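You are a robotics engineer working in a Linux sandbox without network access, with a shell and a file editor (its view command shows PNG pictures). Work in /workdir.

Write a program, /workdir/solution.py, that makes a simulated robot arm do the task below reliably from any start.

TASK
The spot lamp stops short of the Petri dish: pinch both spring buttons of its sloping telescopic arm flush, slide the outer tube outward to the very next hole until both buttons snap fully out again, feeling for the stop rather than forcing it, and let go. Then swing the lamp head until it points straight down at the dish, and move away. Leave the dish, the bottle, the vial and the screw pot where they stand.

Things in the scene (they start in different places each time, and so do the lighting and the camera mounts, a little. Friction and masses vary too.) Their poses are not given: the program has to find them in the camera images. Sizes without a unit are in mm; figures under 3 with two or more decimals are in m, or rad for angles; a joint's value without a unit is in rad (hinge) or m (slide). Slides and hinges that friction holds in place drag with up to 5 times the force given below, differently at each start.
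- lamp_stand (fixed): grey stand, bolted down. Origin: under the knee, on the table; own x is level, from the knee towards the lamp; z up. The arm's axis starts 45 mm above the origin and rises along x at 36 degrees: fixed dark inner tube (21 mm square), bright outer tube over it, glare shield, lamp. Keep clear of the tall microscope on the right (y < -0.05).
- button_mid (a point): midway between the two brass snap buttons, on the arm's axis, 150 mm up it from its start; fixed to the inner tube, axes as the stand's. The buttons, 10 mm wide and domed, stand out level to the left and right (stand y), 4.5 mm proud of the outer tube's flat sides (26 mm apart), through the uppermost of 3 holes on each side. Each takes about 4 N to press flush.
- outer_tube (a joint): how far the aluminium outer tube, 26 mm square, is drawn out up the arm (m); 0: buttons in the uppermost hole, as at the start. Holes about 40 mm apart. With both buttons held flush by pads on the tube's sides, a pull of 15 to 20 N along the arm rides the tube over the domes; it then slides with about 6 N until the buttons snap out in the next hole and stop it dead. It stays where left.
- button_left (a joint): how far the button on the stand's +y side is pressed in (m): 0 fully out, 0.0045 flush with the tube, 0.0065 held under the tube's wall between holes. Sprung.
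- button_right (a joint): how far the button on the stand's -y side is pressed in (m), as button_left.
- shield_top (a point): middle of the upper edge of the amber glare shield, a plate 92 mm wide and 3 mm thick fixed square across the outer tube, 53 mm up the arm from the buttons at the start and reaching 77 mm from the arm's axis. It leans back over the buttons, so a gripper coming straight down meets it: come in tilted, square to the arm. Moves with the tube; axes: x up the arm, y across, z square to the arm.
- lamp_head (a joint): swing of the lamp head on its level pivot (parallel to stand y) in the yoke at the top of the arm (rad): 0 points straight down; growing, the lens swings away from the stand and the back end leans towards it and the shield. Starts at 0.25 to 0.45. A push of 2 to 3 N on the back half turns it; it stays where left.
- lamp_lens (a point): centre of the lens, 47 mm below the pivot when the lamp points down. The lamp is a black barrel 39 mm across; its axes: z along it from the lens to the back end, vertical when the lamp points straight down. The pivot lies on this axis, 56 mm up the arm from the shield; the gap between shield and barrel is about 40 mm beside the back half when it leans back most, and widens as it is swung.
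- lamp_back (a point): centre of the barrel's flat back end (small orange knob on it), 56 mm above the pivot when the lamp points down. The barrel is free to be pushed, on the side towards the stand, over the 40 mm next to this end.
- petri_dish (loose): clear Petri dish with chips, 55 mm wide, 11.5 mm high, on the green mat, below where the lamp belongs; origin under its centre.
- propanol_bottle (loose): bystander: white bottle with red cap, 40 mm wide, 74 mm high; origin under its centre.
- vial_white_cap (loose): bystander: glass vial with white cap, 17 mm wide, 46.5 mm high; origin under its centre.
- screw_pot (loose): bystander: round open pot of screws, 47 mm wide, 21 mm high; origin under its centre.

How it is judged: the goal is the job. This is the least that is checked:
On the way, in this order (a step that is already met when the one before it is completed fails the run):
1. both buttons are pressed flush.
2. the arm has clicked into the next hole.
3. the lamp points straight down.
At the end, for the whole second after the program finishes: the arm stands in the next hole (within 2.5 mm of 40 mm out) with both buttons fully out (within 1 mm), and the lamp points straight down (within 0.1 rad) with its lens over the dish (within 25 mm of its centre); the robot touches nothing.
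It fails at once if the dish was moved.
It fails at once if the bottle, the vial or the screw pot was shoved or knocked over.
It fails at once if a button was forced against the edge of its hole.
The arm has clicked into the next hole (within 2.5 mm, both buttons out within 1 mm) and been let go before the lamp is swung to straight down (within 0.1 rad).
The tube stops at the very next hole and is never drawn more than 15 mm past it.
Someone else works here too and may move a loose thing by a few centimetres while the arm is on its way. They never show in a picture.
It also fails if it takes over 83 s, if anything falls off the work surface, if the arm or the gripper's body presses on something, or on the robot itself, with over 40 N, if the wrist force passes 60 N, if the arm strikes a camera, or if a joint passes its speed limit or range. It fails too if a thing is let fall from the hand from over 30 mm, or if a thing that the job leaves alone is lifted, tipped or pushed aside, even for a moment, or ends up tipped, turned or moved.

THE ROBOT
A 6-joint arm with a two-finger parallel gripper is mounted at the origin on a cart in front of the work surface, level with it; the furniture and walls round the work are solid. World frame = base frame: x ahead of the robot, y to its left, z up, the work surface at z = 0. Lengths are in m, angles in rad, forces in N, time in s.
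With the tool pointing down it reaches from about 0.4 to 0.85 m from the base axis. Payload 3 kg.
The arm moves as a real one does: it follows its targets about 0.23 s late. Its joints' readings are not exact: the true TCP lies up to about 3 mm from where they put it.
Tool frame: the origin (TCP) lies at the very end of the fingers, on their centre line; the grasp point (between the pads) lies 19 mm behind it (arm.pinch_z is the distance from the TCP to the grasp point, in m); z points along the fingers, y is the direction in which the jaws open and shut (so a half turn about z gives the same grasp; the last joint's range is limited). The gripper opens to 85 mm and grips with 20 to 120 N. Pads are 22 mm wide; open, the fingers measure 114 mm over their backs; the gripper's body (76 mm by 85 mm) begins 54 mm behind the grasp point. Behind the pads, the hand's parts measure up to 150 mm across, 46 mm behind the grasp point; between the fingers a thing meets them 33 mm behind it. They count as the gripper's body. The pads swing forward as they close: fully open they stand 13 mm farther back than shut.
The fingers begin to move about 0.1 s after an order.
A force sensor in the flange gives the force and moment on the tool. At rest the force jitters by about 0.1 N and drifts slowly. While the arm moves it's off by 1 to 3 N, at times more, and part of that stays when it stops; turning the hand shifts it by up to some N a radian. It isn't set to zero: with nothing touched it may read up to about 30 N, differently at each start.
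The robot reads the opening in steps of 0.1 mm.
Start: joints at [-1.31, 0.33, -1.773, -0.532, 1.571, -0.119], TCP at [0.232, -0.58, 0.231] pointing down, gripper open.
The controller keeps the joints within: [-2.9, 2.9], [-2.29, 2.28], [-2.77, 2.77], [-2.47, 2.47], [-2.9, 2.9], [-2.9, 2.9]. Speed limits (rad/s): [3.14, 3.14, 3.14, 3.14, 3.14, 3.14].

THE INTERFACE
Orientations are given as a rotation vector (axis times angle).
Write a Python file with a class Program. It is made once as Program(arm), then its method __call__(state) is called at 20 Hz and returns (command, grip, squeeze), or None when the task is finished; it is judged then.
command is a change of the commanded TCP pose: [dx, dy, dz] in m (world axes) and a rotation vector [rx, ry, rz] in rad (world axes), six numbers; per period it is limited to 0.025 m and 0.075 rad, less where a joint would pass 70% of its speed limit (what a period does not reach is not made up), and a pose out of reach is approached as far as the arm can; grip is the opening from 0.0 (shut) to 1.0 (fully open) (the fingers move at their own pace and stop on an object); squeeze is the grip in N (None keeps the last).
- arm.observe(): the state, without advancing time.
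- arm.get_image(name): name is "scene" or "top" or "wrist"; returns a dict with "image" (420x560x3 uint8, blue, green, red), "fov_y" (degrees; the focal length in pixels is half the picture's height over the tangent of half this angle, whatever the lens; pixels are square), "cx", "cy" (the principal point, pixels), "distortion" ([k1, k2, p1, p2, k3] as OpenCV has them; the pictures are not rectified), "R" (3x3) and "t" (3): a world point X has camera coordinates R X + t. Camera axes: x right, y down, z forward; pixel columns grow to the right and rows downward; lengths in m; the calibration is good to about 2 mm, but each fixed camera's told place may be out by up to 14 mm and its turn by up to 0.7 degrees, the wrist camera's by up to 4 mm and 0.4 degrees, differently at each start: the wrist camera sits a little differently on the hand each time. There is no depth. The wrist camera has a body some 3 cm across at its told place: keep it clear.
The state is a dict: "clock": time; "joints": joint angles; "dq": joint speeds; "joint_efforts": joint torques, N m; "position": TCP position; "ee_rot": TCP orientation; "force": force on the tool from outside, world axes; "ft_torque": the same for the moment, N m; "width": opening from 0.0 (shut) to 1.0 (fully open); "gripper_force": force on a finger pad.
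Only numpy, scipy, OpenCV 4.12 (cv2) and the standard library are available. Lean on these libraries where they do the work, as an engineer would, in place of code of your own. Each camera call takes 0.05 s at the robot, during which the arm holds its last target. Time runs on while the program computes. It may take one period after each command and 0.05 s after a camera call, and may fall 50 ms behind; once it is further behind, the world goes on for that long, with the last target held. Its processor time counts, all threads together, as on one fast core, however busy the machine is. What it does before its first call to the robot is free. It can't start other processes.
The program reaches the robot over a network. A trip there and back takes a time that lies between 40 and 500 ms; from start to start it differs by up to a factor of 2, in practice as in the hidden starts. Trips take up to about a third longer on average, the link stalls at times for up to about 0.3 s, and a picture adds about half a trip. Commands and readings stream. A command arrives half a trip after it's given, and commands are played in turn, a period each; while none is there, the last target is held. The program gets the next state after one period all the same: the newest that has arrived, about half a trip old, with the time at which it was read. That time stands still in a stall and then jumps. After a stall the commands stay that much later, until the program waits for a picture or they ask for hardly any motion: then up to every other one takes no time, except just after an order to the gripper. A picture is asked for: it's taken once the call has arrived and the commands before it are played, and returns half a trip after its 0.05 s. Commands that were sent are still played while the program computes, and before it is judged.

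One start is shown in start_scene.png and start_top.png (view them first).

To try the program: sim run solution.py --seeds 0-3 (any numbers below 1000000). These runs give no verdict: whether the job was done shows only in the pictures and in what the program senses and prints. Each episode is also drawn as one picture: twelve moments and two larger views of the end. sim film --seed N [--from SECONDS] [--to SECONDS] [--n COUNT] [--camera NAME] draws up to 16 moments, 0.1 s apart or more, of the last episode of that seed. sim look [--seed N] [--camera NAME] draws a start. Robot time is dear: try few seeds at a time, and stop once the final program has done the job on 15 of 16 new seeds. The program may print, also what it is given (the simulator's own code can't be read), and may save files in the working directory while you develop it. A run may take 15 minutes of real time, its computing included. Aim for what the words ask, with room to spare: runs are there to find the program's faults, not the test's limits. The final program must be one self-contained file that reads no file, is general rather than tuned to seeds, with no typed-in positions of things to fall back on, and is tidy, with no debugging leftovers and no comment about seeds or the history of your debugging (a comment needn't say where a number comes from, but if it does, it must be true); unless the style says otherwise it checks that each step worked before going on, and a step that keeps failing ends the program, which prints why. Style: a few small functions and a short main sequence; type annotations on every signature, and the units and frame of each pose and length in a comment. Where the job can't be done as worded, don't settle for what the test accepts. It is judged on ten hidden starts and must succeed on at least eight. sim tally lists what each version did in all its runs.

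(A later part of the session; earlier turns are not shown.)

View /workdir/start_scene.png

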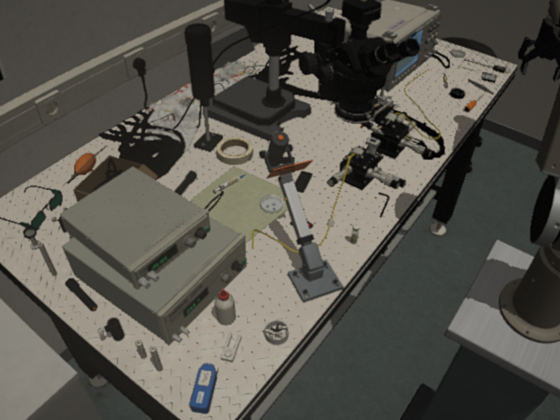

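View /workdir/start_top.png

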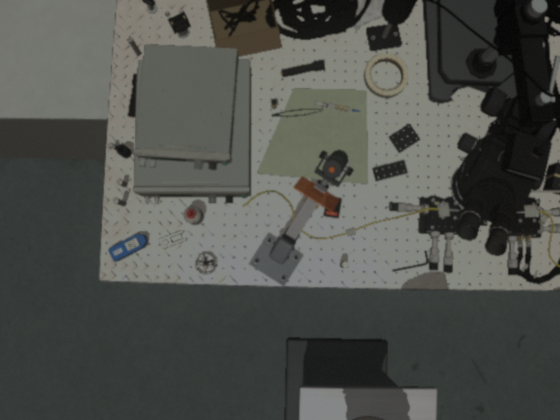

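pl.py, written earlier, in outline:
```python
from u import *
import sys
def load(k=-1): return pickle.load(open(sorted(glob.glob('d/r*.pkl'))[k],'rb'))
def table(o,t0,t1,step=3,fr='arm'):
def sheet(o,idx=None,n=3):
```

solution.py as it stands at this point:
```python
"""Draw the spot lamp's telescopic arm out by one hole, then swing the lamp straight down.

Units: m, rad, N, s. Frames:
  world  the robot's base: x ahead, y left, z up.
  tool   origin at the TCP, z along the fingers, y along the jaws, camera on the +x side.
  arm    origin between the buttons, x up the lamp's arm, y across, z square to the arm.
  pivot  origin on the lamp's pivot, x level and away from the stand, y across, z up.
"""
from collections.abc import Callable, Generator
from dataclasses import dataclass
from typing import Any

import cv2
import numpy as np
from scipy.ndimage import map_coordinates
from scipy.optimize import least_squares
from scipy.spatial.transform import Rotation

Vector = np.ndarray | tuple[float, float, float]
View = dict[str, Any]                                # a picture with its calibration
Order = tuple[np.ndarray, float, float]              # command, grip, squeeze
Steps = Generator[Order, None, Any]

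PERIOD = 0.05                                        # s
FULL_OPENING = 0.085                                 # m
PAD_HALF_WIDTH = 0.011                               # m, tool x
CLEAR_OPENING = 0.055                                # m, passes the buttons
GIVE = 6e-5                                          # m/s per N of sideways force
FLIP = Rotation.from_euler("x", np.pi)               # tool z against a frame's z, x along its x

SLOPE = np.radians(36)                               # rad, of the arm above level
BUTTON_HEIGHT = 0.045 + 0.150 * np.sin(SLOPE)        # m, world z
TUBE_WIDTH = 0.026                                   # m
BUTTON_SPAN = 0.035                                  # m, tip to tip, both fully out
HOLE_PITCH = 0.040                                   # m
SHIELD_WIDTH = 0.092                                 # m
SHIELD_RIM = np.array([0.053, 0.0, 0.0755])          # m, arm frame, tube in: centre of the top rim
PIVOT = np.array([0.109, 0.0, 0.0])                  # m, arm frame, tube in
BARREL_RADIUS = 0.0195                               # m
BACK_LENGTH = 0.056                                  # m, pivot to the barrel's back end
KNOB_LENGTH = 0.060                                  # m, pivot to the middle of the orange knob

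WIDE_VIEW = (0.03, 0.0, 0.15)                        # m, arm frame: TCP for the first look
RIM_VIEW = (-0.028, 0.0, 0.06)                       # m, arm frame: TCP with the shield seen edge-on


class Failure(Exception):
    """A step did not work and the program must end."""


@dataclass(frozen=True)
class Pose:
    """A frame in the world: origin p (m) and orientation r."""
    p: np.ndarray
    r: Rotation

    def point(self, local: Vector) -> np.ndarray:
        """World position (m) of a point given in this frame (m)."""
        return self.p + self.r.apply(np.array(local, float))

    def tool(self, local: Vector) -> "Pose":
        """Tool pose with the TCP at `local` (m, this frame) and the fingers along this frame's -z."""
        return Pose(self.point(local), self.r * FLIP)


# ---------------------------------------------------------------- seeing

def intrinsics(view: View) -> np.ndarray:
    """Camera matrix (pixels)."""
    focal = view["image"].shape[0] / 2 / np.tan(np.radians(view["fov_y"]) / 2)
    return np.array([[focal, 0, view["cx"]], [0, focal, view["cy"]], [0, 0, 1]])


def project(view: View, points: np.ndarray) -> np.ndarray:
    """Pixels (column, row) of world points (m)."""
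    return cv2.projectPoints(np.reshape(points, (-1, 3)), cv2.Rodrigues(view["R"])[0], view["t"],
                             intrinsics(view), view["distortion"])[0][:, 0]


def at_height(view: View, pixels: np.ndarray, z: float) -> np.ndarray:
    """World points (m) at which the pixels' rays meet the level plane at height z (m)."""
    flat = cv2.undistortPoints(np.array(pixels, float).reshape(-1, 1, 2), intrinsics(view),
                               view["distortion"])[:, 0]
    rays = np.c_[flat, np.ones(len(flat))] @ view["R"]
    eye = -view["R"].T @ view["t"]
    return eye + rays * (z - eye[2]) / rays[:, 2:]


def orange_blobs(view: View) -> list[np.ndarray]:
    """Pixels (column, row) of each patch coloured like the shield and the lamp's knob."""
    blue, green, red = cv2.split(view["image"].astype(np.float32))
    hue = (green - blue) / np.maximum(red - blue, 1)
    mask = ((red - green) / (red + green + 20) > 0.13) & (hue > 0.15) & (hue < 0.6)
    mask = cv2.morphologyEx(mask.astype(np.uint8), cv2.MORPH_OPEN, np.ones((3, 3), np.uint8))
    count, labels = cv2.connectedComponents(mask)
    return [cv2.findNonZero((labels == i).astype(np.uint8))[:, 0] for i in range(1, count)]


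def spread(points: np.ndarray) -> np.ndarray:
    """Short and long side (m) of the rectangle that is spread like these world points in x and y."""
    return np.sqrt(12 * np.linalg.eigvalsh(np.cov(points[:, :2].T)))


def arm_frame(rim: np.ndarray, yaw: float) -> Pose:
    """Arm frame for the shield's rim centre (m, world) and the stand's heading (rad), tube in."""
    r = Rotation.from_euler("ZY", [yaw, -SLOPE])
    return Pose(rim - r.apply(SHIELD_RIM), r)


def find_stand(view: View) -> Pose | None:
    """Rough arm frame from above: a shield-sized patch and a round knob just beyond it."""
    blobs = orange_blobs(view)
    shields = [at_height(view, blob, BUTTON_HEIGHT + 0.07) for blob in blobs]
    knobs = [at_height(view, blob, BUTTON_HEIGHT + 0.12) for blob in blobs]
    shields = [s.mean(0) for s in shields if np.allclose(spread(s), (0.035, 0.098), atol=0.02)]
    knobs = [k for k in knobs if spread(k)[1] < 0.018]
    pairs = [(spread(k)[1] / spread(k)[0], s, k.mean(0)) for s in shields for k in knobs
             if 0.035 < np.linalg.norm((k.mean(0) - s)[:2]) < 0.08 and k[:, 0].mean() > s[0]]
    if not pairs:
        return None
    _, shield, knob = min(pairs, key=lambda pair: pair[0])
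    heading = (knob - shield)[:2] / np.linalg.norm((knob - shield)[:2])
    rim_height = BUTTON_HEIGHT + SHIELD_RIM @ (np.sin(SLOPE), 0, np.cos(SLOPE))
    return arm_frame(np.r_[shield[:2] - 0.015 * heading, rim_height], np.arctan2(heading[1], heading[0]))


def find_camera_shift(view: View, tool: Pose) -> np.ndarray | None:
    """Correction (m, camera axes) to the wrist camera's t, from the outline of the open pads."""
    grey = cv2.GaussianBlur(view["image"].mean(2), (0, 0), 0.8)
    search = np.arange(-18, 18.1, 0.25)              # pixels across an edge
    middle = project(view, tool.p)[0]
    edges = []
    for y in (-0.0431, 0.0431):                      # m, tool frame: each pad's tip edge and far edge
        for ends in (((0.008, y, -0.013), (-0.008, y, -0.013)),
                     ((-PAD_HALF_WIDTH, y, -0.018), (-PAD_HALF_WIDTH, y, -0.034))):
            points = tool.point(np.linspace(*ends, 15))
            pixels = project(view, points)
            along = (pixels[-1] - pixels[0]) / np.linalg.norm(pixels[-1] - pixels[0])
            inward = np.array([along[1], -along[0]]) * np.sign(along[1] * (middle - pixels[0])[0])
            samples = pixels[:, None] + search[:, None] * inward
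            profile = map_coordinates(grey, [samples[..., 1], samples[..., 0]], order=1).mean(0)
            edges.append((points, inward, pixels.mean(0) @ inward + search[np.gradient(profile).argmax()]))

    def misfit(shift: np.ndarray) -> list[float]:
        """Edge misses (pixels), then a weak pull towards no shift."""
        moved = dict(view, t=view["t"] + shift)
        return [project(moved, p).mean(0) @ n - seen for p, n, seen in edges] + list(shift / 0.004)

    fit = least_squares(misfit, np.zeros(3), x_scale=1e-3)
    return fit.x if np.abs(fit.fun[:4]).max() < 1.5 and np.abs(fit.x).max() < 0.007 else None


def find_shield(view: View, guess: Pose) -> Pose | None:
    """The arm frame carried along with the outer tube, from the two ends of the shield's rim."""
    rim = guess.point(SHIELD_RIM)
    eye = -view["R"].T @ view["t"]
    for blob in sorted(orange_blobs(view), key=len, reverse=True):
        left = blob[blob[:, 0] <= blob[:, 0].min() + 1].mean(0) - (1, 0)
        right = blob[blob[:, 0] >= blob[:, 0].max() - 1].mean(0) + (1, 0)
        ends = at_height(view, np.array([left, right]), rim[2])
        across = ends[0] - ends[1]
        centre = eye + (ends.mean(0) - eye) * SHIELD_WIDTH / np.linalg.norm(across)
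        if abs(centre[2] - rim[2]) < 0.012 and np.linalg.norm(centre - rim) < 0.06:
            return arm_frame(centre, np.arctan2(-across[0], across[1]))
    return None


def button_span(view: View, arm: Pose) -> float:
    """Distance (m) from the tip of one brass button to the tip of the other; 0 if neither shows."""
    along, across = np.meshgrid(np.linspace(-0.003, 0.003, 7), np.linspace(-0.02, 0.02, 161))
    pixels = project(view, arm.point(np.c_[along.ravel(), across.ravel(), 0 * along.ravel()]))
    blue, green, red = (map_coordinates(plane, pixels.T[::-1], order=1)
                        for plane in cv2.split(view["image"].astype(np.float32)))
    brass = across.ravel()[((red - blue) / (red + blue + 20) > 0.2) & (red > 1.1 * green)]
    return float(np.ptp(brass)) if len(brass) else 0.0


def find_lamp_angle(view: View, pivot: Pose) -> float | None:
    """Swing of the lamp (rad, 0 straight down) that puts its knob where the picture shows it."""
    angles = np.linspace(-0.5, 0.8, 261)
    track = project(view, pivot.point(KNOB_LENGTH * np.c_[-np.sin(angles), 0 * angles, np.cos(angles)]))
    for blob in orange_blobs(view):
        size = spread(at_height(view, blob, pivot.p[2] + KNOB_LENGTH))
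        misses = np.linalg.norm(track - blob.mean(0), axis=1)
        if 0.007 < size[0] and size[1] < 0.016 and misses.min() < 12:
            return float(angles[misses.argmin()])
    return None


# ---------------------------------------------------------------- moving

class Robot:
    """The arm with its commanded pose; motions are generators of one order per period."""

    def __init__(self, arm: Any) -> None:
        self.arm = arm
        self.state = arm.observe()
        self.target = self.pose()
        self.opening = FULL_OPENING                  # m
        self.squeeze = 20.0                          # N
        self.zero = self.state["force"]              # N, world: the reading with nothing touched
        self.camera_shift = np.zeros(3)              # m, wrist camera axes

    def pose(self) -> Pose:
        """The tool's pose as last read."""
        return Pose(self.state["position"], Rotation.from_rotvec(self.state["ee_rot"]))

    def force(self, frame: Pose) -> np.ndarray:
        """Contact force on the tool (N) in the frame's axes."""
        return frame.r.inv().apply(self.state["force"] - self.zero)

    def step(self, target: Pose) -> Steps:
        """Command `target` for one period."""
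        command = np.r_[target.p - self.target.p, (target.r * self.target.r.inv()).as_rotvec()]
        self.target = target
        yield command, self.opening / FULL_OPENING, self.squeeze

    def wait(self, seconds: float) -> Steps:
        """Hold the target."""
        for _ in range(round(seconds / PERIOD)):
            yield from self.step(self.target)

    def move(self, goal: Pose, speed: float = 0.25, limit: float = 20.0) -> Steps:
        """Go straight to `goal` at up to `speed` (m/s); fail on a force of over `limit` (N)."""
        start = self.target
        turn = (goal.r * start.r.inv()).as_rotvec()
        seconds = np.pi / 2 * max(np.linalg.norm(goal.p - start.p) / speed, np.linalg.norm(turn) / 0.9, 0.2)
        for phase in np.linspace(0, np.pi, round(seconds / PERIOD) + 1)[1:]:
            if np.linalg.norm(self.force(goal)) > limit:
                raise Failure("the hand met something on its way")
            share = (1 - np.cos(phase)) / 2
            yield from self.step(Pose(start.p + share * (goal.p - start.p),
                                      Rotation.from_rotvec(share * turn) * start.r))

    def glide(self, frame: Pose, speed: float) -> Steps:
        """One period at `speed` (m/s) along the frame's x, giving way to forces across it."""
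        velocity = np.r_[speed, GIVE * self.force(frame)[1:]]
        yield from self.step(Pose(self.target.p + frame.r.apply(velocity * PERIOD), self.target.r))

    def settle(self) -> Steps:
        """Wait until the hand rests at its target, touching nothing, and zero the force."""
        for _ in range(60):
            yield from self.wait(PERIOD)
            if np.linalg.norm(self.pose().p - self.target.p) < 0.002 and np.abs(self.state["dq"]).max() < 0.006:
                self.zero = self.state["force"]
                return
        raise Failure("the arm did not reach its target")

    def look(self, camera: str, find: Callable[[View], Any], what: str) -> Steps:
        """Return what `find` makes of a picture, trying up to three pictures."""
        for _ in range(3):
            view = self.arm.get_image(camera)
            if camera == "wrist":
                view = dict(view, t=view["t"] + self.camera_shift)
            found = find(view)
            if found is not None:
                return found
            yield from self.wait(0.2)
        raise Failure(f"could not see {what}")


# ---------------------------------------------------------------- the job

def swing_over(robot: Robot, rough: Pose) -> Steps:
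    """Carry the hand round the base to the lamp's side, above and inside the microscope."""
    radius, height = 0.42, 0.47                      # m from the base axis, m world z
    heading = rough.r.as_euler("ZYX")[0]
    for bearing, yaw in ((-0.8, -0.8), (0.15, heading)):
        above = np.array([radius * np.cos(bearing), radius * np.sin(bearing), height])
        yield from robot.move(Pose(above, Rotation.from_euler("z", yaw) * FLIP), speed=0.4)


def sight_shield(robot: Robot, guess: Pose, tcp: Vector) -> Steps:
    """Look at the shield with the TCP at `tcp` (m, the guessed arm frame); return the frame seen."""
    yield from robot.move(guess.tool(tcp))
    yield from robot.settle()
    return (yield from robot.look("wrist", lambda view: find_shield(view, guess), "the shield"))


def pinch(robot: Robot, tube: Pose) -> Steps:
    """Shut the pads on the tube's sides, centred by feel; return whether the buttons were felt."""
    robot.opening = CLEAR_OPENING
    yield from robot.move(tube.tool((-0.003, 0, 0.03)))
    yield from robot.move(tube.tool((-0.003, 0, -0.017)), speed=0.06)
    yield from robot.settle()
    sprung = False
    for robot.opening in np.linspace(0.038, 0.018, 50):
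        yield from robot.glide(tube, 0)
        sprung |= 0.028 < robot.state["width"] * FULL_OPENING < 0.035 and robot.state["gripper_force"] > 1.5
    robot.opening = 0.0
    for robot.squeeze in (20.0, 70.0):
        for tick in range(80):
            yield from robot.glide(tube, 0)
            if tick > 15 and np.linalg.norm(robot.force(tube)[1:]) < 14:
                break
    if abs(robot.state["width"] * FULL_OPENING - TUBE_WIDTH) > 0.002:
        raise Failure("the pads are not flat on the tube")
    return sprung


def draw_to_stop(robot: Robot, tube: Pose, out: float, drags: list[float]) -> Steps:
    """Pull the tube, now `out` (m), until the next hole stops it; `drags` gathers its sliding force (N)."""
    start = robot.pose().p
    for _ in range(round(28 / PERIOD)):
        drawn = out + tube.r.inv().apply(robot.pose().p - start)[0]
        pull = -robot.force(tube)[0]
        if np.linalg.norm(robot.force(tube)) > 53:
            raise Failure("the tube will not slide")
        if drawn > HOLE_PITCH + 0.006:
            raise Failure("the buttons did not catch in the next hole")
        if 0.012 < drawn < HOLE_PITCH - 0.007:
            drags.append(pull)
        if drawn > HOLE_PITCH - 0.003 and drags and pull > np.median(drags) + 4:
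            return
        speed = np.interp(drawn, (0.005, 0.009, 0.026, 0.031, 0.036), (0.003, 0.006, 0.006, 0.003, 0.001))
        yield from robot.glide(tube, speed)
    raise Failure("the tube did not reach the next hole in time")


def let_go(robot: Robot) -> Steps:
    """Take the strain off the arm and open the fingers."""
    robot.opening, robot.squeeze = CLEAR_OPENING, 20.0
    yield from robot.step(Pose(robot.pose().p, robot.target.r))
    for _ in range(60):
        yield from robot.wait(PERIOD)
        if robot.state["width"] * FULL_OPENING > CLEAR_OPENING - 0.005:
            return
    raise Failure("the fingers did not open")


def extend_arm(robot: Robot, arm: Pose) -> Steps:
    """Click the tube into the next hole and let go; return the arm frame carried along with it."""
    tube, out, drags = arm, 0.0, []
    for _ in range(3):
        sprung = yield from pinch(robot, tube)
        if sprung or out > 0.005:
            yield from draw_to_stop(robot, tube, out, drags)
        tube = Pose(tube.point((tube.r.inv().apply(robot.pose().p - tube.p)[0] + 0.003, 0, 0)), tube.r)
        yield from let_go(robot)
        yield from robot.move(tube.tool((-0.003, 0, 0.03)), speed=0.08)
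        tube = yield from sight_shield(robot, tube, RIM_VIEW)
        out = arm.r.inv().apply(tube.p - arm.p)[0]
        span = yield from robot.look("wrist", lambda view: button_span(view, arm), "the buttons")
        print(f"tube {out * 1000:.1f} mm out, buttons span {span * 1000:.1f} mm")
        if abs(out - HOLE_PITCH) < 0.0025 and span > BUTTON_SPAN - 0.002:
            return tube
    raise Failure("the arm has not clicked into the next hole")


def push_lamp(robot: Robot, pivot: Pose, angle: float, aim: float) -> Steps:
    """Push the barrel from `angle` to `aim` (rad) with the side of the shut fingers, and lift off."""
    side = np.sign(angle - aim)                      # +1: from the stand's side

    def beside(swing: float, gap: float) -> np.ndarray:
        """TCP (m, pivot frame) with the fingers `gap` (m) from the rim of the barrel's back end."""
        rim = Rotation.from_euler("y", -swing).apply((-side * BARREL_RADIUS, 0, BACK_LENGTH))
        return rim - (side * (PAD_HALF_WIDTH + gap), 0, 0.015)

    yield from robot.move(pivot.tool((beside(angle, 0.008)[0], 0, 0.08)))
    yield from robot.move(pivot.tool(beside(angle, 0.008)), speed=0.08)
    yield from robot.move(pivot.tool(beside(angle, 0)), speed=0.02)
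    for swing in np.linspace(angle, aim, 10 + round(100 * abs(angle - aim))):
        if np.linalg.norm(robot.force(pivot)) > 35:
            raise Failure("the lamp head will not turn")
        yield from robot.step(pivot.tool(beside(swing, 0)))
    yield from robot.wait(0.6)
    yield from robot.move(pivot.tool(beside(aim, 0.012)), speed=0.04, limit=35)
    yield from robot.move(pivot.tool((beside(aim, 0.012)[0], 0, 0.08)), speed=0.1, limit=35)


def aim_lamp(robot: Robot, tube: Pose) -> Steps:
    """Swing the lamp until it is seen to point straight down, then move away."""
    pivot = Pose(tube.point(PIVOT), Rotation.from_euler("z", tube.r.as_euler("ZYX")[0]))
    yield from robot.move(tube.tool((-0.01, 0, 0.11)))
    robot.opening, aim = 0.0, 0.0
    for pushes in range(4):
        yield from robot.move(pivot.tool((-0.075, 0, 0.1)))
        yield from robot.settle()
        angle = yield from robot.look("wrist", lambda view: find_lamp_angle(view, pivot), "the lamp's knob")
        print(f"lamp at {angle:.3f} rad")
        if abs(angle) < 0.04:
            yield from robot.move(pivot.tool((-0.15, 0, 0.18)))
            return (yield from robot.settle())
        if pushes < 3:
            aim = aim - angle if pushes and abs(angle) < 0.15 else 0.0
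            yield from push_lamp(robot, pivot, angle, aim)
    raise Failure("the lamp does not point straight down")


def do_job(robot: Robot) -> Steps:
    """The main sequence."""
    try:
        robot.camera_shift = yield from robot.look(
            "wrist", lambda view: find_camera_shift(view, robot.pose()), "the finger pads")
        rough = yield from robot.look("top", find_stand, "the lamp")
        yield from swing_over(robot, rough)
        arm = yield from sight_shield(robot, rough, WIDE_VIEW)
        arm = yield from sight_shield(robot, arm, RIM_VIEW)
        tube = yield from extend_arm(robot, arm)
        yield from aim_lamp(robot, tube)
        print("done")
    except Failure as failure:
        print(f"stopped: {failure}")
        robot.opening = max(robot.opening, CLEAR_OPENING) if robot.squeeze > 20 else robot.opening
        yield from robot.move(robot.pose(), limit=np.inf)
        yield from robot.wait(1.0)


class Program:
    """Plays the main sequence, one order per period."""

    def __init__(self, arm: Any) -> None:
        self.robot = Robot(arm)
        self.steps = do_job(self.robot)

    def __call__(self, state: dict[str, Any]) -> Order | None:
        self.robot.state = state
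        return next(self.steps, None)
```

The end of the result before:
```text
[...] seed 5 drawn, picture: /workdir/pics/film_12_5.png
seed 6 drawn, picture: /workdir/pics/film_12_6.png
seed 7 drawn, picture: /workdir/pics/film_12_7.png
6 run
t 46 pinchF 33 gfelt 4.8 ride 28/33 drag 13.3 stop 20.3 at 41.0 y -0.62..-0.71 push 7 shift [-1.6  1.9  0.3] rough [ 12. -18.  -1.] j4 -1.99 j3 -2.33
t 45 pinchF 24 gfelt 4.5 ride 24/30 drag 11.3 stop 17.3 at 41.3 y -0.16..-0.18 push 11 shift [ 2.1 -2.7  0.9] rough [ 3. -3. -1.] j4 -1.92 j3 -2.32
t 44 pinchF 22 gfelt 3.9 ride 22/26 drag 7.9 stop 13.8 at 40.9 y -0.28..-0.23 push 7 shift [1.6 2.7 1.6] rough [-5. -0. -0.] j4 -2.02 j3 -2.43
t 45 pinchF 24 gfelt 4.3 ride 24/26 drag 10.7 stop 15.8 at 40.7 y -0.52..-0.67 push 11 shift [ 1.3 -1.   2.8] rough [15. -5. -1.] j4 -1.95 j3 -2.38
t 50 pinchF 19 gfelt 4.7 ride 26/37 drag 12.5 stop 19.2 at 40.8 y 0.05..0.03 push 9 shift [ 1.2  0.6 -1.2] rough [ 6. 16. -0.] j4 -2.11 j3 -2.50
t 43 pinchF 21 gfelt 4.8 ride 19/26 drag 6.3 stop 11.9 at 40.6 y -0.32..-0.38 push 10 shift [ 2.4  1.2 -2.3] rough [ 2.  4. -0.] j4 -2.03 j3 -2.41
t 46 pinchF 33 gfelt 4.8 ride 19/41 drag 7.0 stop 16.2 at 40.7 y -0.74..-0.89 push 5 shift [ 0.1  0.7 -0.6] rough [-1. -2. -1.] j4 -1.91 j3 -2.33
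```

```bash
cd /workdir; python3 -c "
from pl import *
from solution import *
o=load(-1);table(o,11.5,33,4)
ims=[]
for k in range(-7,0):
    o=load(k); arm=Pose(o['arm'][0],Ro.from_rotvec(o['arm'][1])); v=o['views'][5]; v=dict(v,t=v['t']+o['shift'])
    a,c=np.meshgrid(np.linspace(.01,-.01,200),np.linspace(.025,-.025,500),indexing='ij')
    px=project(v,arm.point(np.c_[a.ravel(),c.ravel(),0*a.ravel()])).reshape(200,500,2).astype('f4')
    im=cv2.remap(v['image'],px[...,0],px[...,1],1); print(im[100,[60,70,80,90,100,250,390,400,410,420,430,440]].tolist())
    for x in (75,425): im[:20,x]=255
    ims.append(im)
ims.append(im*0)
cv2.imwrite('m.png',np.vstack([np.hstack(ims[i:i+2]) for i in range(0,8,2)]))
"
```

View /workdir/m.png

View /workdir/pics/film_12_7.png

```text
11.72 extend_arm/pinch cmd [ -3.    -0.05 -16.93] pos [ -2.53  -0.12 -16.59] F [ 2.  -0.9  3.3] w 31.6/27.8 g 3.0
11.92 extend_arm/pinch cmd [ -3.    -0.06 -16.88] pos [ -2.56  -0.08 -16.56] F [ 1.9 -0.8  4.7] w 30.5/26.2 g 4.3
12.09 extend_arm/pinch cmd [ -3.    -0.07 -16.84] pos [ -2.57  -0.07 -16.57] F [ 1.9 -0.9  4.2] w 29.2/24.5 g 4.4
12.32 extend_arm/pinch cmd [ -3.    -0.08 -16.78] pos [ -2.57  -0.04 -16.53] F [ 2.2 -1.1  4.9] w 27.3/22.9 g 5.0
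12.52 extend_arm/pinch cmd [ -3.    -0.24 -16.61] pos [ -2.49  -0.26 -16.61] F [ -7.3 -21.2  21.1] w 25.9/21.3 g 15.2
12.69 extend_arm/pinch cmd [ -3.    -0.51 -16.35] pos [ -2.46  -0.29 -16.62] F [ -7.1 -22.6  22.3] w 25.8/19.6 g 18.4
12.92 extend_arm/pinch cmd [ -3.    -0.78 -16.08] pos [ -2.46  -0.29 -16.62] F [ -6.9 -22.6  22.1] w 25.8/18.0 g 18.5
13.11 extend_arm/pinch cmd [ -3.    -1.05 -15.82] pos [ -2.46  -0.29 -16.62] F [ -7.  -22.6  22.3] w 25.8/0.0 g 18.5
13.32 extend_arm/pinch cmd [ -3.    -1.33 -15.61] pos [ -2.4   -0.28 -16.55] F [ -8.7 -23.2  16.3] w 25.8/0.0 g 18.6
13.52 extend_arm/pinch cmd [ -3.    -1.61 -15.41] pos [ -2.39  -0.27 -16.54] F [ -8.8 -23.3  16.4] w 25.8/0.0 g 18.6
13.72 extend_arm/pinch cmd [ -3.    -1.89 -15.21] pos [ -2.39  -0.28 -16.55] F [ -8.8 -23.2  16.3] w 25.8/0.0 g 18.6
13.92 extend_arm/pinch cmd [ -3.    -2.16 -15.03] pos [ -2.29  -0.28 -16.49] F [-11.6 -21.9  11.7] w 25.8/0.0 g 19.0
14.12 extend_arm/pinch cmd [ -3.    -2.37 -14.89] pos [ -2.11  -0.37 -16.51] F [-13.  -16.6  11.1] w 25.8/0.0 g 19.1
14.32 extend_arm/pinch cmd [ -3.    -2.51 -14.8 ] pos [ -2.06  -0.54 -16.42] F [-6.7 -5.6  3.3] w 25.8/0.0 g 19.4
14.52 extend_arm/pinch cmd [ -3.    -2.54 -14.77] pos [ -2.19  -0.6  -16.24] F [-1.5  0.4  1.3] w 24.9/0.0 g 75.8
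14.72 extend_arm/pinch cmd [ -3.    -2.41 -14.85] pos [ -2.55  -0.74 -16.16] F [ 7.  12.  -8.3] w 24.9/0.0 g 74.6
14.89 extend_arm/pinch cmd [ -3.    -2.26 -14.95] pos [ -2.57  -0.75 -16.15] F [ 7.5 12.9 -9.2] w 24.9/0.0 g 74.5
15.12 extend_arm/pinch cmd [ -3.    -2.11 -15.07] pos [ -2.56  -0.76 -16.15] F [ 7.4 12.8 -9.2] w 24.9/0.0 g 74.5
15.30 extend_arm/pinch cmd [ -3.    -1.95 -15.18] pos [ -2.58  -0.76 -16.16] F [ 7.3 12.7 -9. ] w 24.9/0.0 g 74.5
15.51 extend_arm/pinch cmd [ -3.    -1.8  -15.29] pos [ -2.57  -0.76 -16.15] F [ 7.4 12.6 -9.1] w 24.9/0.0 g 74.5
15.70 extend_arm/pinch cmd [ -3.    -1.65 -15.4 ] pos [ -2.57  -0.76 -16.15] F [ 7.4 12.5 -9.3] w 24.9/0.0 g 74.5
15.92 extend_arm/pinch cmd [ -3.    -1.49 -15.51] pos [ -2.56  -0.75 -16.15] F [ 7.4 12.7 -9.4] w 24.9/0.0 g 74.5
16.10 extend_arm/pinch cmd [ -3.    -1.34 -15.61] pos [ -2.57  -0.75 -16.15] F [ 7.2 12.7 -8.9] w 24.9/0.0 g 74.5
16.32 extend_arm/pinch cmd [ -3.    -1.19 -15.72] pos [ -2.56  -0.76 -16.15] F [ 7.3 12.8 -9.4] w 24.9/0.0 g 74.5
16.52 extend_arm/pinch cmd [ -3.    -1.03 -15.83] pos [ -2.57  -0.75 -16.15] F [ 7.3 12.6 -9.2] w 24.9/0.0 g 74.5
16.70 extend_arm/pinch cmd [ -3.    -0.88 -15.94] pos [ -2.56  -0.76 -16.15] F [ 7.3 12.8 -9.3] w 24.9/0.0 g 74.5
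16.92 extend_arm/pinch cmd [ -3.    -0.73 -16.05] pos [ -2.56  -0.75 -16.15] F [ 7.1 12.7 -9.2] w 24.9/0.0 g 74.5
17.11 extend_arm/pinch cmd [ -3.    -0.57 -16.16] pos [ -2.56  -0.76 -16.15] F [ 7.1 12.9 -9.4] w 24.9/0.0 g 74.5
17.32 extend_arm/pinch cmd [ -3.    -0.42 -16.28] pos [ -2.57  -0.76 -16.15] F [ 7.5 12.6 -9.4] w 24.9/0.0 g 74.5
17.52 extend_arm/pinch cmd [ -3.    -0.27 -16.39] pos [ -2.57  -0.76 -16.15] F [ 7.2 12.6 -9.4] w 24.9/0.0 g 74.5
17.71 extend_arm/pinch cmd [ -3.    -0.12 -16.5 ] pos [ -2.56  -0.75 -16.14] F [ 7.4 12.8 -9.3] w 24.9/0.0 g 74.5
17.92 extend_arm/pinch cmd [ -3.     0.04 -16.61] pos [ -2.56  -0.75 -16.15] F [ 7.1 13.1 -9.3] w 24.9/0.0 g 74.5
18.10 extend_arm/pinch cmd [ -3.     0.19 -16.72] pos [ -2.56  -0.76 -16.15] F [ 7.4 12.8 -9.2] w 24.9/0.0 g 74.5
18.31 extend_arm/draw_to_stop cmd [ -2.7    0.34 -16.83] pos [ -2.56  -0.75 -16.15] F [ 7.6 12.7 -9.3] w 24.9/0.0 g 74.5
18.51 extend_arm/draw_to_stop cmd [ -2.1    0.47 -16.94] pos [ -2.55  -0.7  -16.15] F [ 0.4  8.4 -7.9] w 24.9/0.0 g 74.8
18.71 extend_arm/draw_to_stop cmd [ -1.5    0.57 -17.03] pos [ -2.54  -0.69 -16.15] F [ 0.6  8.3 -8. ] w 24.9/0.0 g 74.8
18.89 extend_arm/draw_to_stop cmd [ -0.9    0.58 -17.11] pos [ -2.33  -0.53 -16.21] F [-5.5 -3.3 -1.6] w 24.9/0.0 g 75.9
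19.11 extend_arm/draw_to_stop cmd [ -0.3    0.42 -16.97] pos [ -2.19  -0.37 -16.38] F [ -9.7 -16.7  15.3] w 24.9/0.0 g 78.5
19.31 extend_arm/draw_to_stop cmd [  0.3    0.17 -16.72] pos [ -2.14  -0.3  -16.46] F [-11.7 -21.9  22.9] w 25.1/0.0 g 79.7
19.52 extend_arm/draw_to_stop cmd [  0.9   -0.11 -16.41] pos [ -2.12  -0.26 -16.51] F [-12.1 -24.1  27.9] w 25.1/0.0 g 80.4
19.71 extend_arm/draw_to_stop cmd [  1.5   -0.35 -16.02] pos [ -1.86  -0.35 -16.61] F [-13.9 -18.6  33.8] w 25.1/0.0 g 80.9
19.92 extend_arm/draw_to_stop cmd [  2.1   -0.54 -15.63] pos [ -1.69  -0.43 -16.59] F [-14.3 -13.9  30. ] w 25.1/0.0 g 80.7
20.12 extend_arm/draw_to_stop cmd [  2.7   -0.66 -15.34] pos [ -1.38  -0.49 -16.51] F [-14.2  -8.5  22.3] w 24.9/0.0 g 79.3
20.32 extend_arm/draw_to_stop cmd [  3.3   -0.74 -15.12] pos [ -1.03  -0.53 -16.45] F [-14.1  -5.1  15.7] w 24.9/0.0 g 78.3
20.50 extend_arm/draw_to_stop cmd [  3.9   -0.78 -14.97] pos [ -0.76  -0.57 -16.39] F [-13.7  -2.8  11.6] w 24.9/0.0 g 77.6
20.72 extend_arm/draw_to_stop cmd [  4.5   -0.8  -14.85] pos [ -0.52  -0.59 -16.34] F [-14.8  -1.2   8.4] w 24.9/0.0 g 77.1
20.92 extend_arm/draw_to_stop cmd [  5.1   -0.8  -14.76] pos [ -0.36  -0.62 -16.33] F [-15.7   1.1   7. ] w 24.9/0.0 g 76.8
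21.11 extend_arm/draw_to_stop cmd [  5.7   -0.77 -14.69] pos [ -0.2   -0.64 -16.32] F [-16.2   2.2   5.9] w 24.9/0.0 g 76.5
21.30 extend_arm/draw_to_stop cmd [  6.3   -0.73 -14.64] pos [  0.02  -0.67 -16.28] F [-15.1   4.3   3.8] w 24.9/0.0 g 76.2
21.50 extend_arm/draw_to_stop cmd [  6.9   -0.71 -14.58] pos [  0.45  -0.62 -16.3 ] F [-17.4   0.8   5.1] w 24.9/0.0 g 76.4
21.70 extend_arm/draw_to_stop cmd [  7.5   -0.67 -14.59] pos [  2.13  -0.69 -16.22] F [-9.2  4.2 -1.6] w 24.9/0.0 g 75.3
21.92 extend_arm/draw_to_stop cmd [  8.15  -0.6  -14.63] pos [  3.09  -0.71 -16.18] F [-7.2  6.2 -4.1] w 24.9/0.0 g 75.1
22.10 extend_arm/draw_to_stop cmd [  8.91  -0.52 -14.68] pos [  3.77  -0.73 -16.19] F [-6.8  6.6 -4.5] w 24.9/0.0 g 75.0
22.32 extend_arm/draw_to_stop cmd [  9.79  -0.45 -14.73] pos [  4.57  -0.73 -16.19] F [-6.7  5.5 -3.2] w 24.9/0.0 g 75.1
22.51 extend_arm/draw_to_stop cmd [ 10.79  -0.39 -14.76] pos [  5.37  -0.73 -16.2 ] F [-6.8  4.5 -2. ] w 24.9/0.0 g 75.3
22.72 extend_arm/draw_to_stop cmd [ 11.92  -0.34 -14.78] pos [  6.35  -0.73 -16.21] F [-6.9  4.1 -1.3] w 24.9/0.0 g 75.5
22.92 extend_arm/draw_to_stop cmd [ 13.12  -0.3  -14.79] pos [  7.4   -0.74 -16.22] F [-6.8  3.1 -0.4] w 24.9/0.0 g 75.6
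23.12 extend_arm/draw_to_stop cmd [ 14.32  -0.26 -14.79] pos [  8.57  -0.75 -16.23] F [-7.1  3.   0.1] w 24.9/0.0 g 75.7
23.32 extend_arm/draw_to_stop cmd [ 15.52  -0.23 -14.79] pos [  9.77  -0.73 -16.23] F [-7.5  1.4  0.4] w 24.9/0.0 g 75.8
23.52 extend_arm/draw_to_stop cmd [ 16.72  -0.22 -14.77] pos [ 11.    -0.74 -16.23] F [-8.1  0.8  1. ] w 24.9/0.0 g 75.9
23.72 extend_arm/draw_to_stop cmd [ 17.92  -0.21 -14.76] pos [ 12.23  -0.74 -16.24] F [-6.9  0.7  0.7] w 24.9/0.0 g 76.0
23.92 extend_arm/draw_to_stop cmd [ 19.12  -0.2  -14.75] pos [ 13.45  -0.75 -16.24] F [-7.5  0.4  1.2] w 24.9/0.0 g 76.0
24.12 extend_arm/draw_to_stop cmd [ 20.32  -0.2  -14.73] pos [ 14.66  -0.76 -16.23] F [-7.2  0.1  1.8] w 24.9/0.0 g 76.1
24.31 extend_arm/draw_to_stop cmd [ 21.52  -0.2  -14.71] pos [ 15.82  -0.77 -16.23] F [-6.9  0.1  2.4] w 24.9/0.0 g 76.1
24.51 extend_arm/draw_to_stop cmd [ 22.72  -0.21 -14.68] pos [ 17.03  -0.77 -16.22] F [-7.4 -0.9  1.9] w 24.9/0.0 g 76.1
24.70 extend_arm/draw_to_stop cmd [ 23.92  -0.21 -14.66] pos [ 18.17  -0.79 -16.23] F [-7.1 -0.8  2.5] w 24.9/0.0 g 76.0
24.92 extend_arm/draw_to_stop cmd [ 25.12  -0.22 -14.63] pos [ 19.47  -0.8  -16.22] F [-5.9 -0.   1.6] w 24.9/0.0 g 76.0
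25.10 extend_arm/draw_to_stop cmd [ 26.32  -0.22 -14.61] pos [ 20.55  -0.81 -16.22] F [-6.4 -0.6  2.2] w 24.9/0.0 g 76.0
25.32 extend_arm/draw_to_stop cmd [ 27.52  -0.23 -14.59] pos [ 21.84  -0.82 -16.21] F [-6.8 -0.   1.9] w 24.9/0.0 g 76.0
25.52 extend_arm/draw_to_stop cmd [ 28.72  -0.23 -14.56] pos [ 23.04  -0.83 -16.21] F [-6.4 -0.1  2.6] w 24.9/0.0 g 76.0
25.71 extend_arm/draw_to_stop cmd [ 29.88  -0.24 -14.54] pos [ 24.17  -0.83 -16.2 ] F [-6.5 -0.4  1.5] w 24.9/0.0 g 75.9
25.91 extend_arm/draw_to_stop cmd [ 30.9   -0.24 -14.52] pos [ 25.36  -0.85 -16.2 ] F [-7.1 -0.3  1. ] w 24.9/0.0 g 75.9
26.12 extend_arm/draw_to_stop cmd [ 31.78  -0.25 -14.51] pos [ 26.57  -0.86 -16.2 ] F [-7.4 -0.6  0.7] w 24.9/0.0 g 75.9
26.31 extend_arm/draw_to_stop cmd [ 32.53  -0.25 -14.5 ] pos [ 27.58  -0.86 -16.19] F [-7.5 -0.2  0.9] w 24.9/0.0 g 75.9
26.52 extend_arm/draw_to_stop cmd [ 33.16  -0.25 -14.49] pos [ 28.57  -0.88 -16.19] F [-7.   0.   0.5] w 24.9/0.0 g 75.9
26.72 extend_arm/draw_to_stop cmd [ 33.71  -0.26 -14.49] pos [ 29.36  -0.89 -16.19] F [-6.5 -0.2  0. ] w 24.9/0.0 g 75.9
26.91 extend_arm/draw_to_stop cmd [ 34.21  -0.25 -14.49] pos [ 30.01  -0.89 -16.19] F [-6.5  0.2 -0.1] w 24.9/0.0 g 75.8
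27.12 extend_arm/draw_to_stop cmd [ 34.65  -0.25 -14.49] pos [ 30.68  -0.91 -16.18] F [-6.1 -0.   0. ] w 24.9/0.0 g 75.8
27.32 extend_arm/draw_to_stop cmd [ 35.03  -0.25 -14.53] pos [ 31.73  -0.94 -16.07] F [-4.9  1.6 -7.9] w 24.9/0.0 g 74.7
27.51 extend_arm/draw_to_stop cmd [ 35.29  -0.18 -14.72] pos [ 33.22  -1.02 -15.91] F [ -3.8   7.  -18.7] w 24.9/0.0 g 72.9
27.72 extend_arm/draw_to_stop cmd [ 35.49  -0.09 -14.98] pos [ 34.01  -1.04 -15.9 ] F [ -0.8   8.4 -22.5] w 24.9/0.0 g 72.3
27.86 extend_arm/draw_to_stop cmd [ 35.69   0.   -15.23] pos [ 34.39  -1.03 -15.9 ] F [ -0.9   7.2 -20.3] w 24.9/0.0 g 72.6
28.12 extend_arm/draw_to_stop cmd [ 35.89   0.07 -15.47] pos [ 35.04  -1.01 -15.9 ] F [  0.7   5.6 -19.8] w 24.9/0.0 g 72.6
28.31 extend_arm/draw_to_stop cmd [ 36.09   0.14 -15.72] pos [ 35.99  -0.98 -15.9 ] F [  2.9   5.9 -19.6] w 24.9/0.0 g 72.6
28.50 extend_arm/draw_to_stop cmd [ 36.29   0.16 -15.88] pos [ 36.29  -0.96 -15.97] F [  2.3   0.7 -12.7] w 24.9/0.0 g 73.6
28.71 extend_arm/draw_to_stop cmd [ 36.49   0.16 -16.03] pos [ 36.4   -0.93 -15.98] F [ -1.9  -0.6 -12.2] w 24.9/0.0 g 73.7
28.91 extend_arm/draw_to_stop cmd [ 36.69   0.12 -16.11] pos [ 36.48  -0.86 -16.12] F [-5.  -6.6 -2.1] w 24.9/0.0 g 75.4
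29.12 extend_arm/draw_to_stop cmd [ 36.89   0.01 -16.12] pos [ 36.54  -0.8  -16.14] F [-6.  -9.6 -0.4] w 24.9/0.0 g 75.7
29.32 extend_arm/draw_to_stop cmd [ 37.09  -0.12 -16.12] pos [ 36.6   -0.78 -16.16] F [ -6.4 -11.8   0.8] w 24.9/0.0 g 75.9
29.51 extend_arm/draw_to_stop cmd [ 37.29  -0.26 -16.11] pos [ 36.64  -0.76 -16.16] F [ -6.3 -12.1   0.8] w 24.9/0.0 g 75.9
29.72 extend_arm/draw_to_stop cmd [ 37.49  -0.41 -16.1 ] pos [ 36.63  -0.76 -16.16] F [ -6.4 -12.3   1.5] w 24.9/0.0 g 75.9
29.91 extend_arm/draw_to_stop cmd [ 37.69  -0.49 -16.03] pos [ 36.77  -0.87 -16.23] F [-6.5 -5.7  5.6] w 24.9/0.0 g 76.3
30.12 extend_arm/draw_to_stop cmd [ 37.89  -0.55 -15.96] pos [ 36.78  -0.88 -16.23] F [-6.2 -4.9  6. ] w 24.9/0.0 g 76.5
30.32 extend_arm/draw_to_stop cmd [ 38.09  -0.6  -15.88] pos [ 36.78  -0.89 -16.24] F [-6.4 -4.4  6.5] w 24.9/0.0 g 76.5
30.49 extend_arm/draw_to_stop cmd [ 38.29  -0.63 -15.87] pos [ 37.05  -0.93 -16.11] F [-5.5 -1.1 -2.5] w 24.9/0.0 g 75.0
30.72 extend_arm/draw_to_stop cmd [ 38.49  -0.66 -15.9 ] pos [ 37.82  -0.94 -16.08] F [-6.8 -0.6 -4.8] w 24.9/0.0 g 75.2
30.92 extend_arm/draw_to_stop cmd [ 38.69  -0.66 -15.99] pos [ 38.07  -0.95 -16.02] F [ -6.6   0.6 -10.3] w 24.9/0.0 g 74.0
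31.12 extend_arm/draw_to_stop cmd [ 38.89  -0.64 -16.14] pos [ 38.16  -0.97 -15.98] F [ -7.7   2.1 -13.2] w 24.9/0.0 g 73.6
31.31 extend_arm/let_go cmd [ 38.25  -0.94 -15.97] pos [ 38.34  -0.9  -16.01] F [-14.2  -3.8  -9.7] w 24.9/55.0 g 74.3
31.52 extend_arm/let_go cmd [ 38.25  -0.94 -15.97] pos [ 38.55  -0.95 -15.98] F [-3.3 -2.8 -5. ] w 26.4/55.0 g 0.5
31.70 extend_arm/move cmd [ 38.25  -0.93 -15.62] pos [ 40.08  -0.28 -15.06] F [ 0.1 -0.4  0.1] w 53.0/55.0 g 0.0
31.89 extend_arm/move cmd [38.25 -0.77 -7.76] pos [ 40.09  -0.28 -15.05] F [-0.1 -0.3 -0.3] w 55.0/55.0 g 0.0
32.12 extend_arm/move cmd [38.25 -0.47  7.01] pos [ 40.15  -0.27 -14.99] F [-0.5 -0.6 -1. ] w 55.0/55.0 g 0.0
32.32 extend_arm/move cmd [38.25 -0.17 21.79] pos [42.32 -2.02 -9.06] F [-0.4  0.3 -1.4] w 55.0/55.0 g 0.0
32.51 extend_arm/move cmd [38.25 -0.01 29.65] pos [40.91 -1.94  2.72] F [-0.  -0.8 -0.7] w 55.0/55.0 g 0.0
32.72 extend_arm/sight_shield cmd [25.75  0.   45.  ] pos [39.56 -0.6  18.03] F [ 0.6 -0.3 -0.9] w 55.0/55.0 g 0.0
32.90 extend_arm/sight_shield cmd [13.25 -0.   60.  ] pos [38.96 -0.17 26.95] F [-0.3  0.  -0.7] w 55.0/55.0 g 0.0
[[77, 83, 90], [74, 84, 92], [63, 81, 93], [41, 73, 98], [38, 76, 106], [98, 104, 107], [62, 90, 114], [47, 91, 125], [45, 87, 120], [47, 82, 110], [86, 103, 120], [129, 140, 152]]
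[[106, 115, 122], [105, 114, 122], [84, 101, 116], [45, 97, 126], [47, 110, 143], [134, 139, 140], [65, 103, 121], [44, 106, 134], [45, 110, 143], [59, 106, 134], [123, 129, 134], [160, 156, 150]]
[[135, 140, 147], [136, 142, 149], [122, 133, 143], [72, 109, 134], [47, 108, 143], [125, 124, 125], [61, 72, 83], [32, 62, 81], [28, 60, 79], [25, 55, 72], [27, 45, 57], [27, 30, 33]]
[[145, 137, 134], [144, 136, 133], [117, 117, 120], [60, 90, 110], [51, 96, 123], [134, 133, 134], [66, 82, 96], [47, 82, 104], [48, 90, 115], [48, 83, 105], [73, 86, 98], [99, 102, 108]]
[[153, 159, 166], [142, 150, 158], [85, 103, 119], [40, 84, 108], [52, 90, 113], [112, 114, 114], [44, 82, 104], [40, 88, 114], [40, 82, 106], [79, 99, 113], [137, 146, 154], [157, 164, 172]]
[[130, 126, 124], [125, 122, 121], [95, 99, 103], [42, 77, 95], [40, 84, 106], [115, 115, 114], [55, 86, 104], [38, 85, 108], [35, 78, 98], [39, 69, 85], [73, 81, 87], [93, 95, 98]]
[[142, 137, 136], [142, 136, 136], [131, 128, 129], [78, 94, 107], [40, 87, 110], [115, 114, 114], [78, 91, 102], [47, 92, 117], [41, 93, 119], [39, 85, 108], [59, 83, 98], [97, 104, 111]]
```

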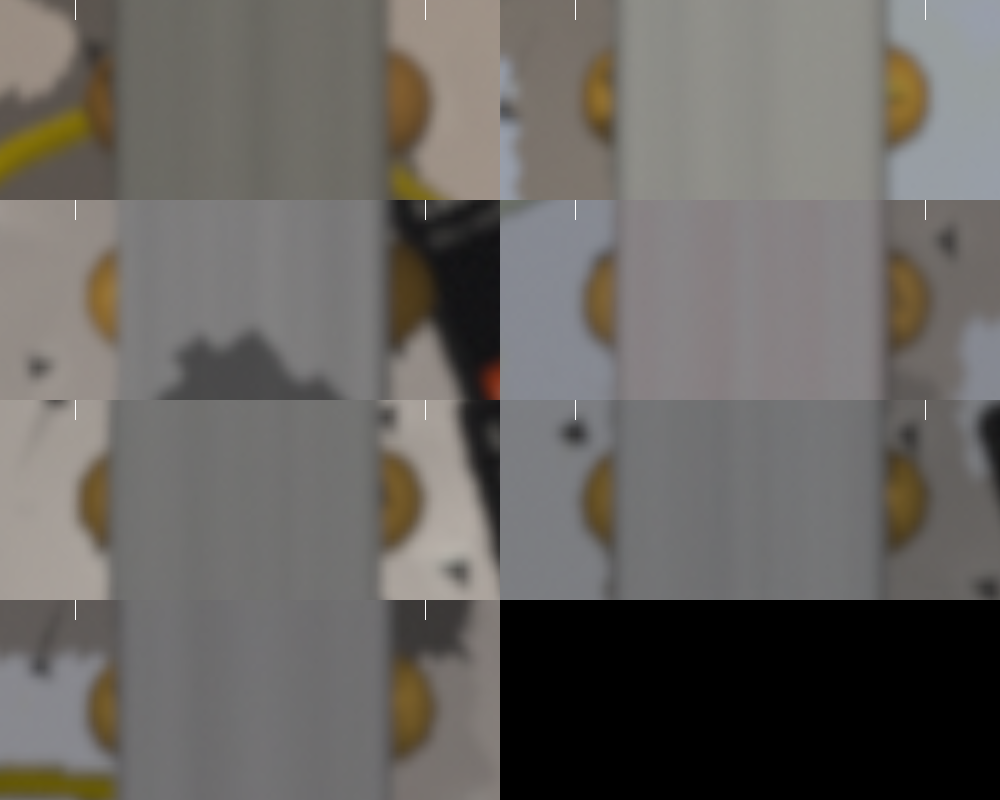

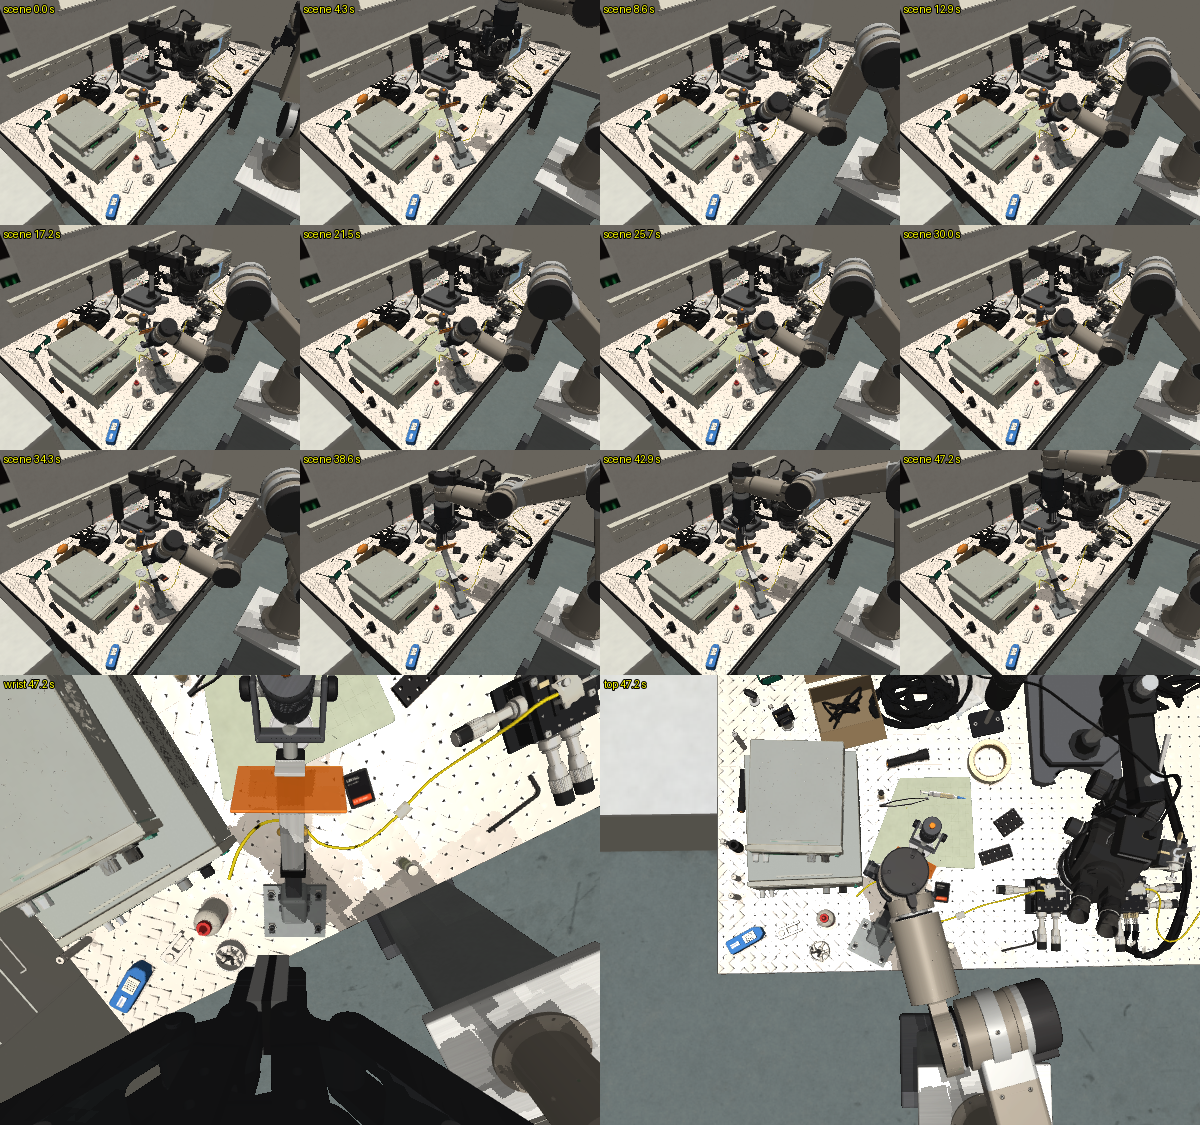

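```bash
cd /workdir; python3 - <<'E'
s=open('solution.py').read()
def rep(a,b):
    global s
    assert s.count(a)==1,a
    s=s.replace(a,b)
rep('''    brass = across.ravel()[((red - blue) / (red + blue + 20) > 0.2) & (red > 1.1 * green)]
    return float(np.ptp(brass)) if len(brass) else 0.0
''','''    hue = (green - blue) / np.maximum(red - blue, 1)
    warmth = (red - blue) / (red + blue + 20)
    warmth = (warmth - np.median(warmth)) * ((hue > 0.35) & (hue < 0.8))     # the median is the bare tube
    brass = across.ravel()[warmth > max(0.35 * warmth.max(), 0.06)]
    return float(np.ptp(brass)) if len(brass) else 0.0
''')
rep('''    for robot.opening in np.linspace(0.038, 0.018, 50):
        yield''','''    for opening in np.linspace(0.038, 0.018, 50):
        robot.opening = opening
        yield''')
rep('''    for robot.squeeze in (20.0, 70.0):
        for tick in range(80):
            yield from robot.glide(tube, 0)
            if tick > 15 and np.linalg.norm(robot.force(tube)[1:]) < 14:
                break
''','''    for tick in range(60):
        yield from robot.glide(tube, 0)
        if tick > 10 and np.linalg.norm(robot.force(tube)[1:]) < 18:
            break
    robot.squeeze = FIRM_SQUEEZE
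    yield from robot.wait(0.7)
''')
rep('''        pull = -robot.force(tube)[0]
        if np.linalg.norm(robot.force(tube)) > 53:
''','''        pull, load = -robot.force(tube)[0], np.linalg.norm(robot.force(tube))
        if load > 56:
''')
rep('''        yield from robot.glide(tube, speed)
''','''        yield from robot.glide(tube, speed * np.interp(load, (42, 53), (1, 0)))
''')
rep('CLEAR_OPENING, 20.0','CLEAR_OPENING, LIGHT_SQUEEZE')
rep('self.squeeze = 20.0                          # N','self.squeeze = LIGHT_SQUEEZE                 # N')
rep('GIVE = ','LIGHT_SQUEEZE, FIRM_SQUEEZE = 20.0, 70.0             # N\nGIVE = ')
rep('max(robot.opening, CLEAR_OPENING) if robot.squeeze > 20 else robot.opening','max(robot.opening, CLEAR_OPENING)')
rep('BUTTON_SPAN - 0.002:','BUTTON_SPAN - 0.002:')
open('solution.py','w').write(s)
f=s.replace("        if 0.012 < drawn <","        if out==0 and drawn>0.024: return\n        if 0.012 < drawn <").replace("if pushes and abs(angle) < 0.15 else 0.0","if pushes and abs(angle) < 0.15 else 0.0\n            aim = -0.2 if not pushes else 0 if pushes==1 else aim")
open('t2.py','w').write(f+open('dev.py').read())
E
python3 -c "
from pl import *
from solution import *
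for k in range(-7,0):
    o=load(k); arm=Pose(o['arm'][0],Ro.from_rotvec(o['arm'][1])); 
    V=[dict(v,t=v['t']+o['shift']) for v in o['views']]
    print([round(button_span(V[i],arm)*1e3,1) for i in (3,4,5)], 'no buttons:',[round(button_span(V[5],Pose(arm.point((d,0,0)),arm.r))*1e3,1) for d in (-.02,.02,.04)])
"; sim run t2.py --seeds 0
```

```text
[34.2, 37.8, 37.8] no buttons: [0.0, 0.0, 0.0]
[33.8, 34.2, 34.2] no buttons: [4.2, 0.0, 0.0]
[34.2, 35.0, 35.0] no buttons: [0.0, 0.0, 0.0]
[34.2, 34.2, 34.2] no buttons: [0.0, 0.0, 0.0]
[33.8, 33.8, 33.8] no buttons: [0.0, 0.0, 0.0]
[34.0, 34.0, 34.0] no buttons: [0.0, 0.0, 0.0]
[34.0, 34.2, 34.2] no buttons: [1.7, 0.0, 0.0]
seed 0: ran (64.78 s)
  peaks (forces smoothed over 0.04 s; joint_speed as a share of its limit): {'wrist_N': 42.12, 'joint_speed': 0.56}
  printed:
    tube 26.3 mm out, buttons span 0.0 mm
    tube 41.0 mm out, buttons span 35.5 mm
    lamp at 0.425 rad
    lamp at -0.255 rad
    lamp at -0.030 rad
    done
    /workdir/d/r1799218284459865936.pkl
seed 0 drawn, picture: /workdir/pics/film_13_0.png
1 run
```

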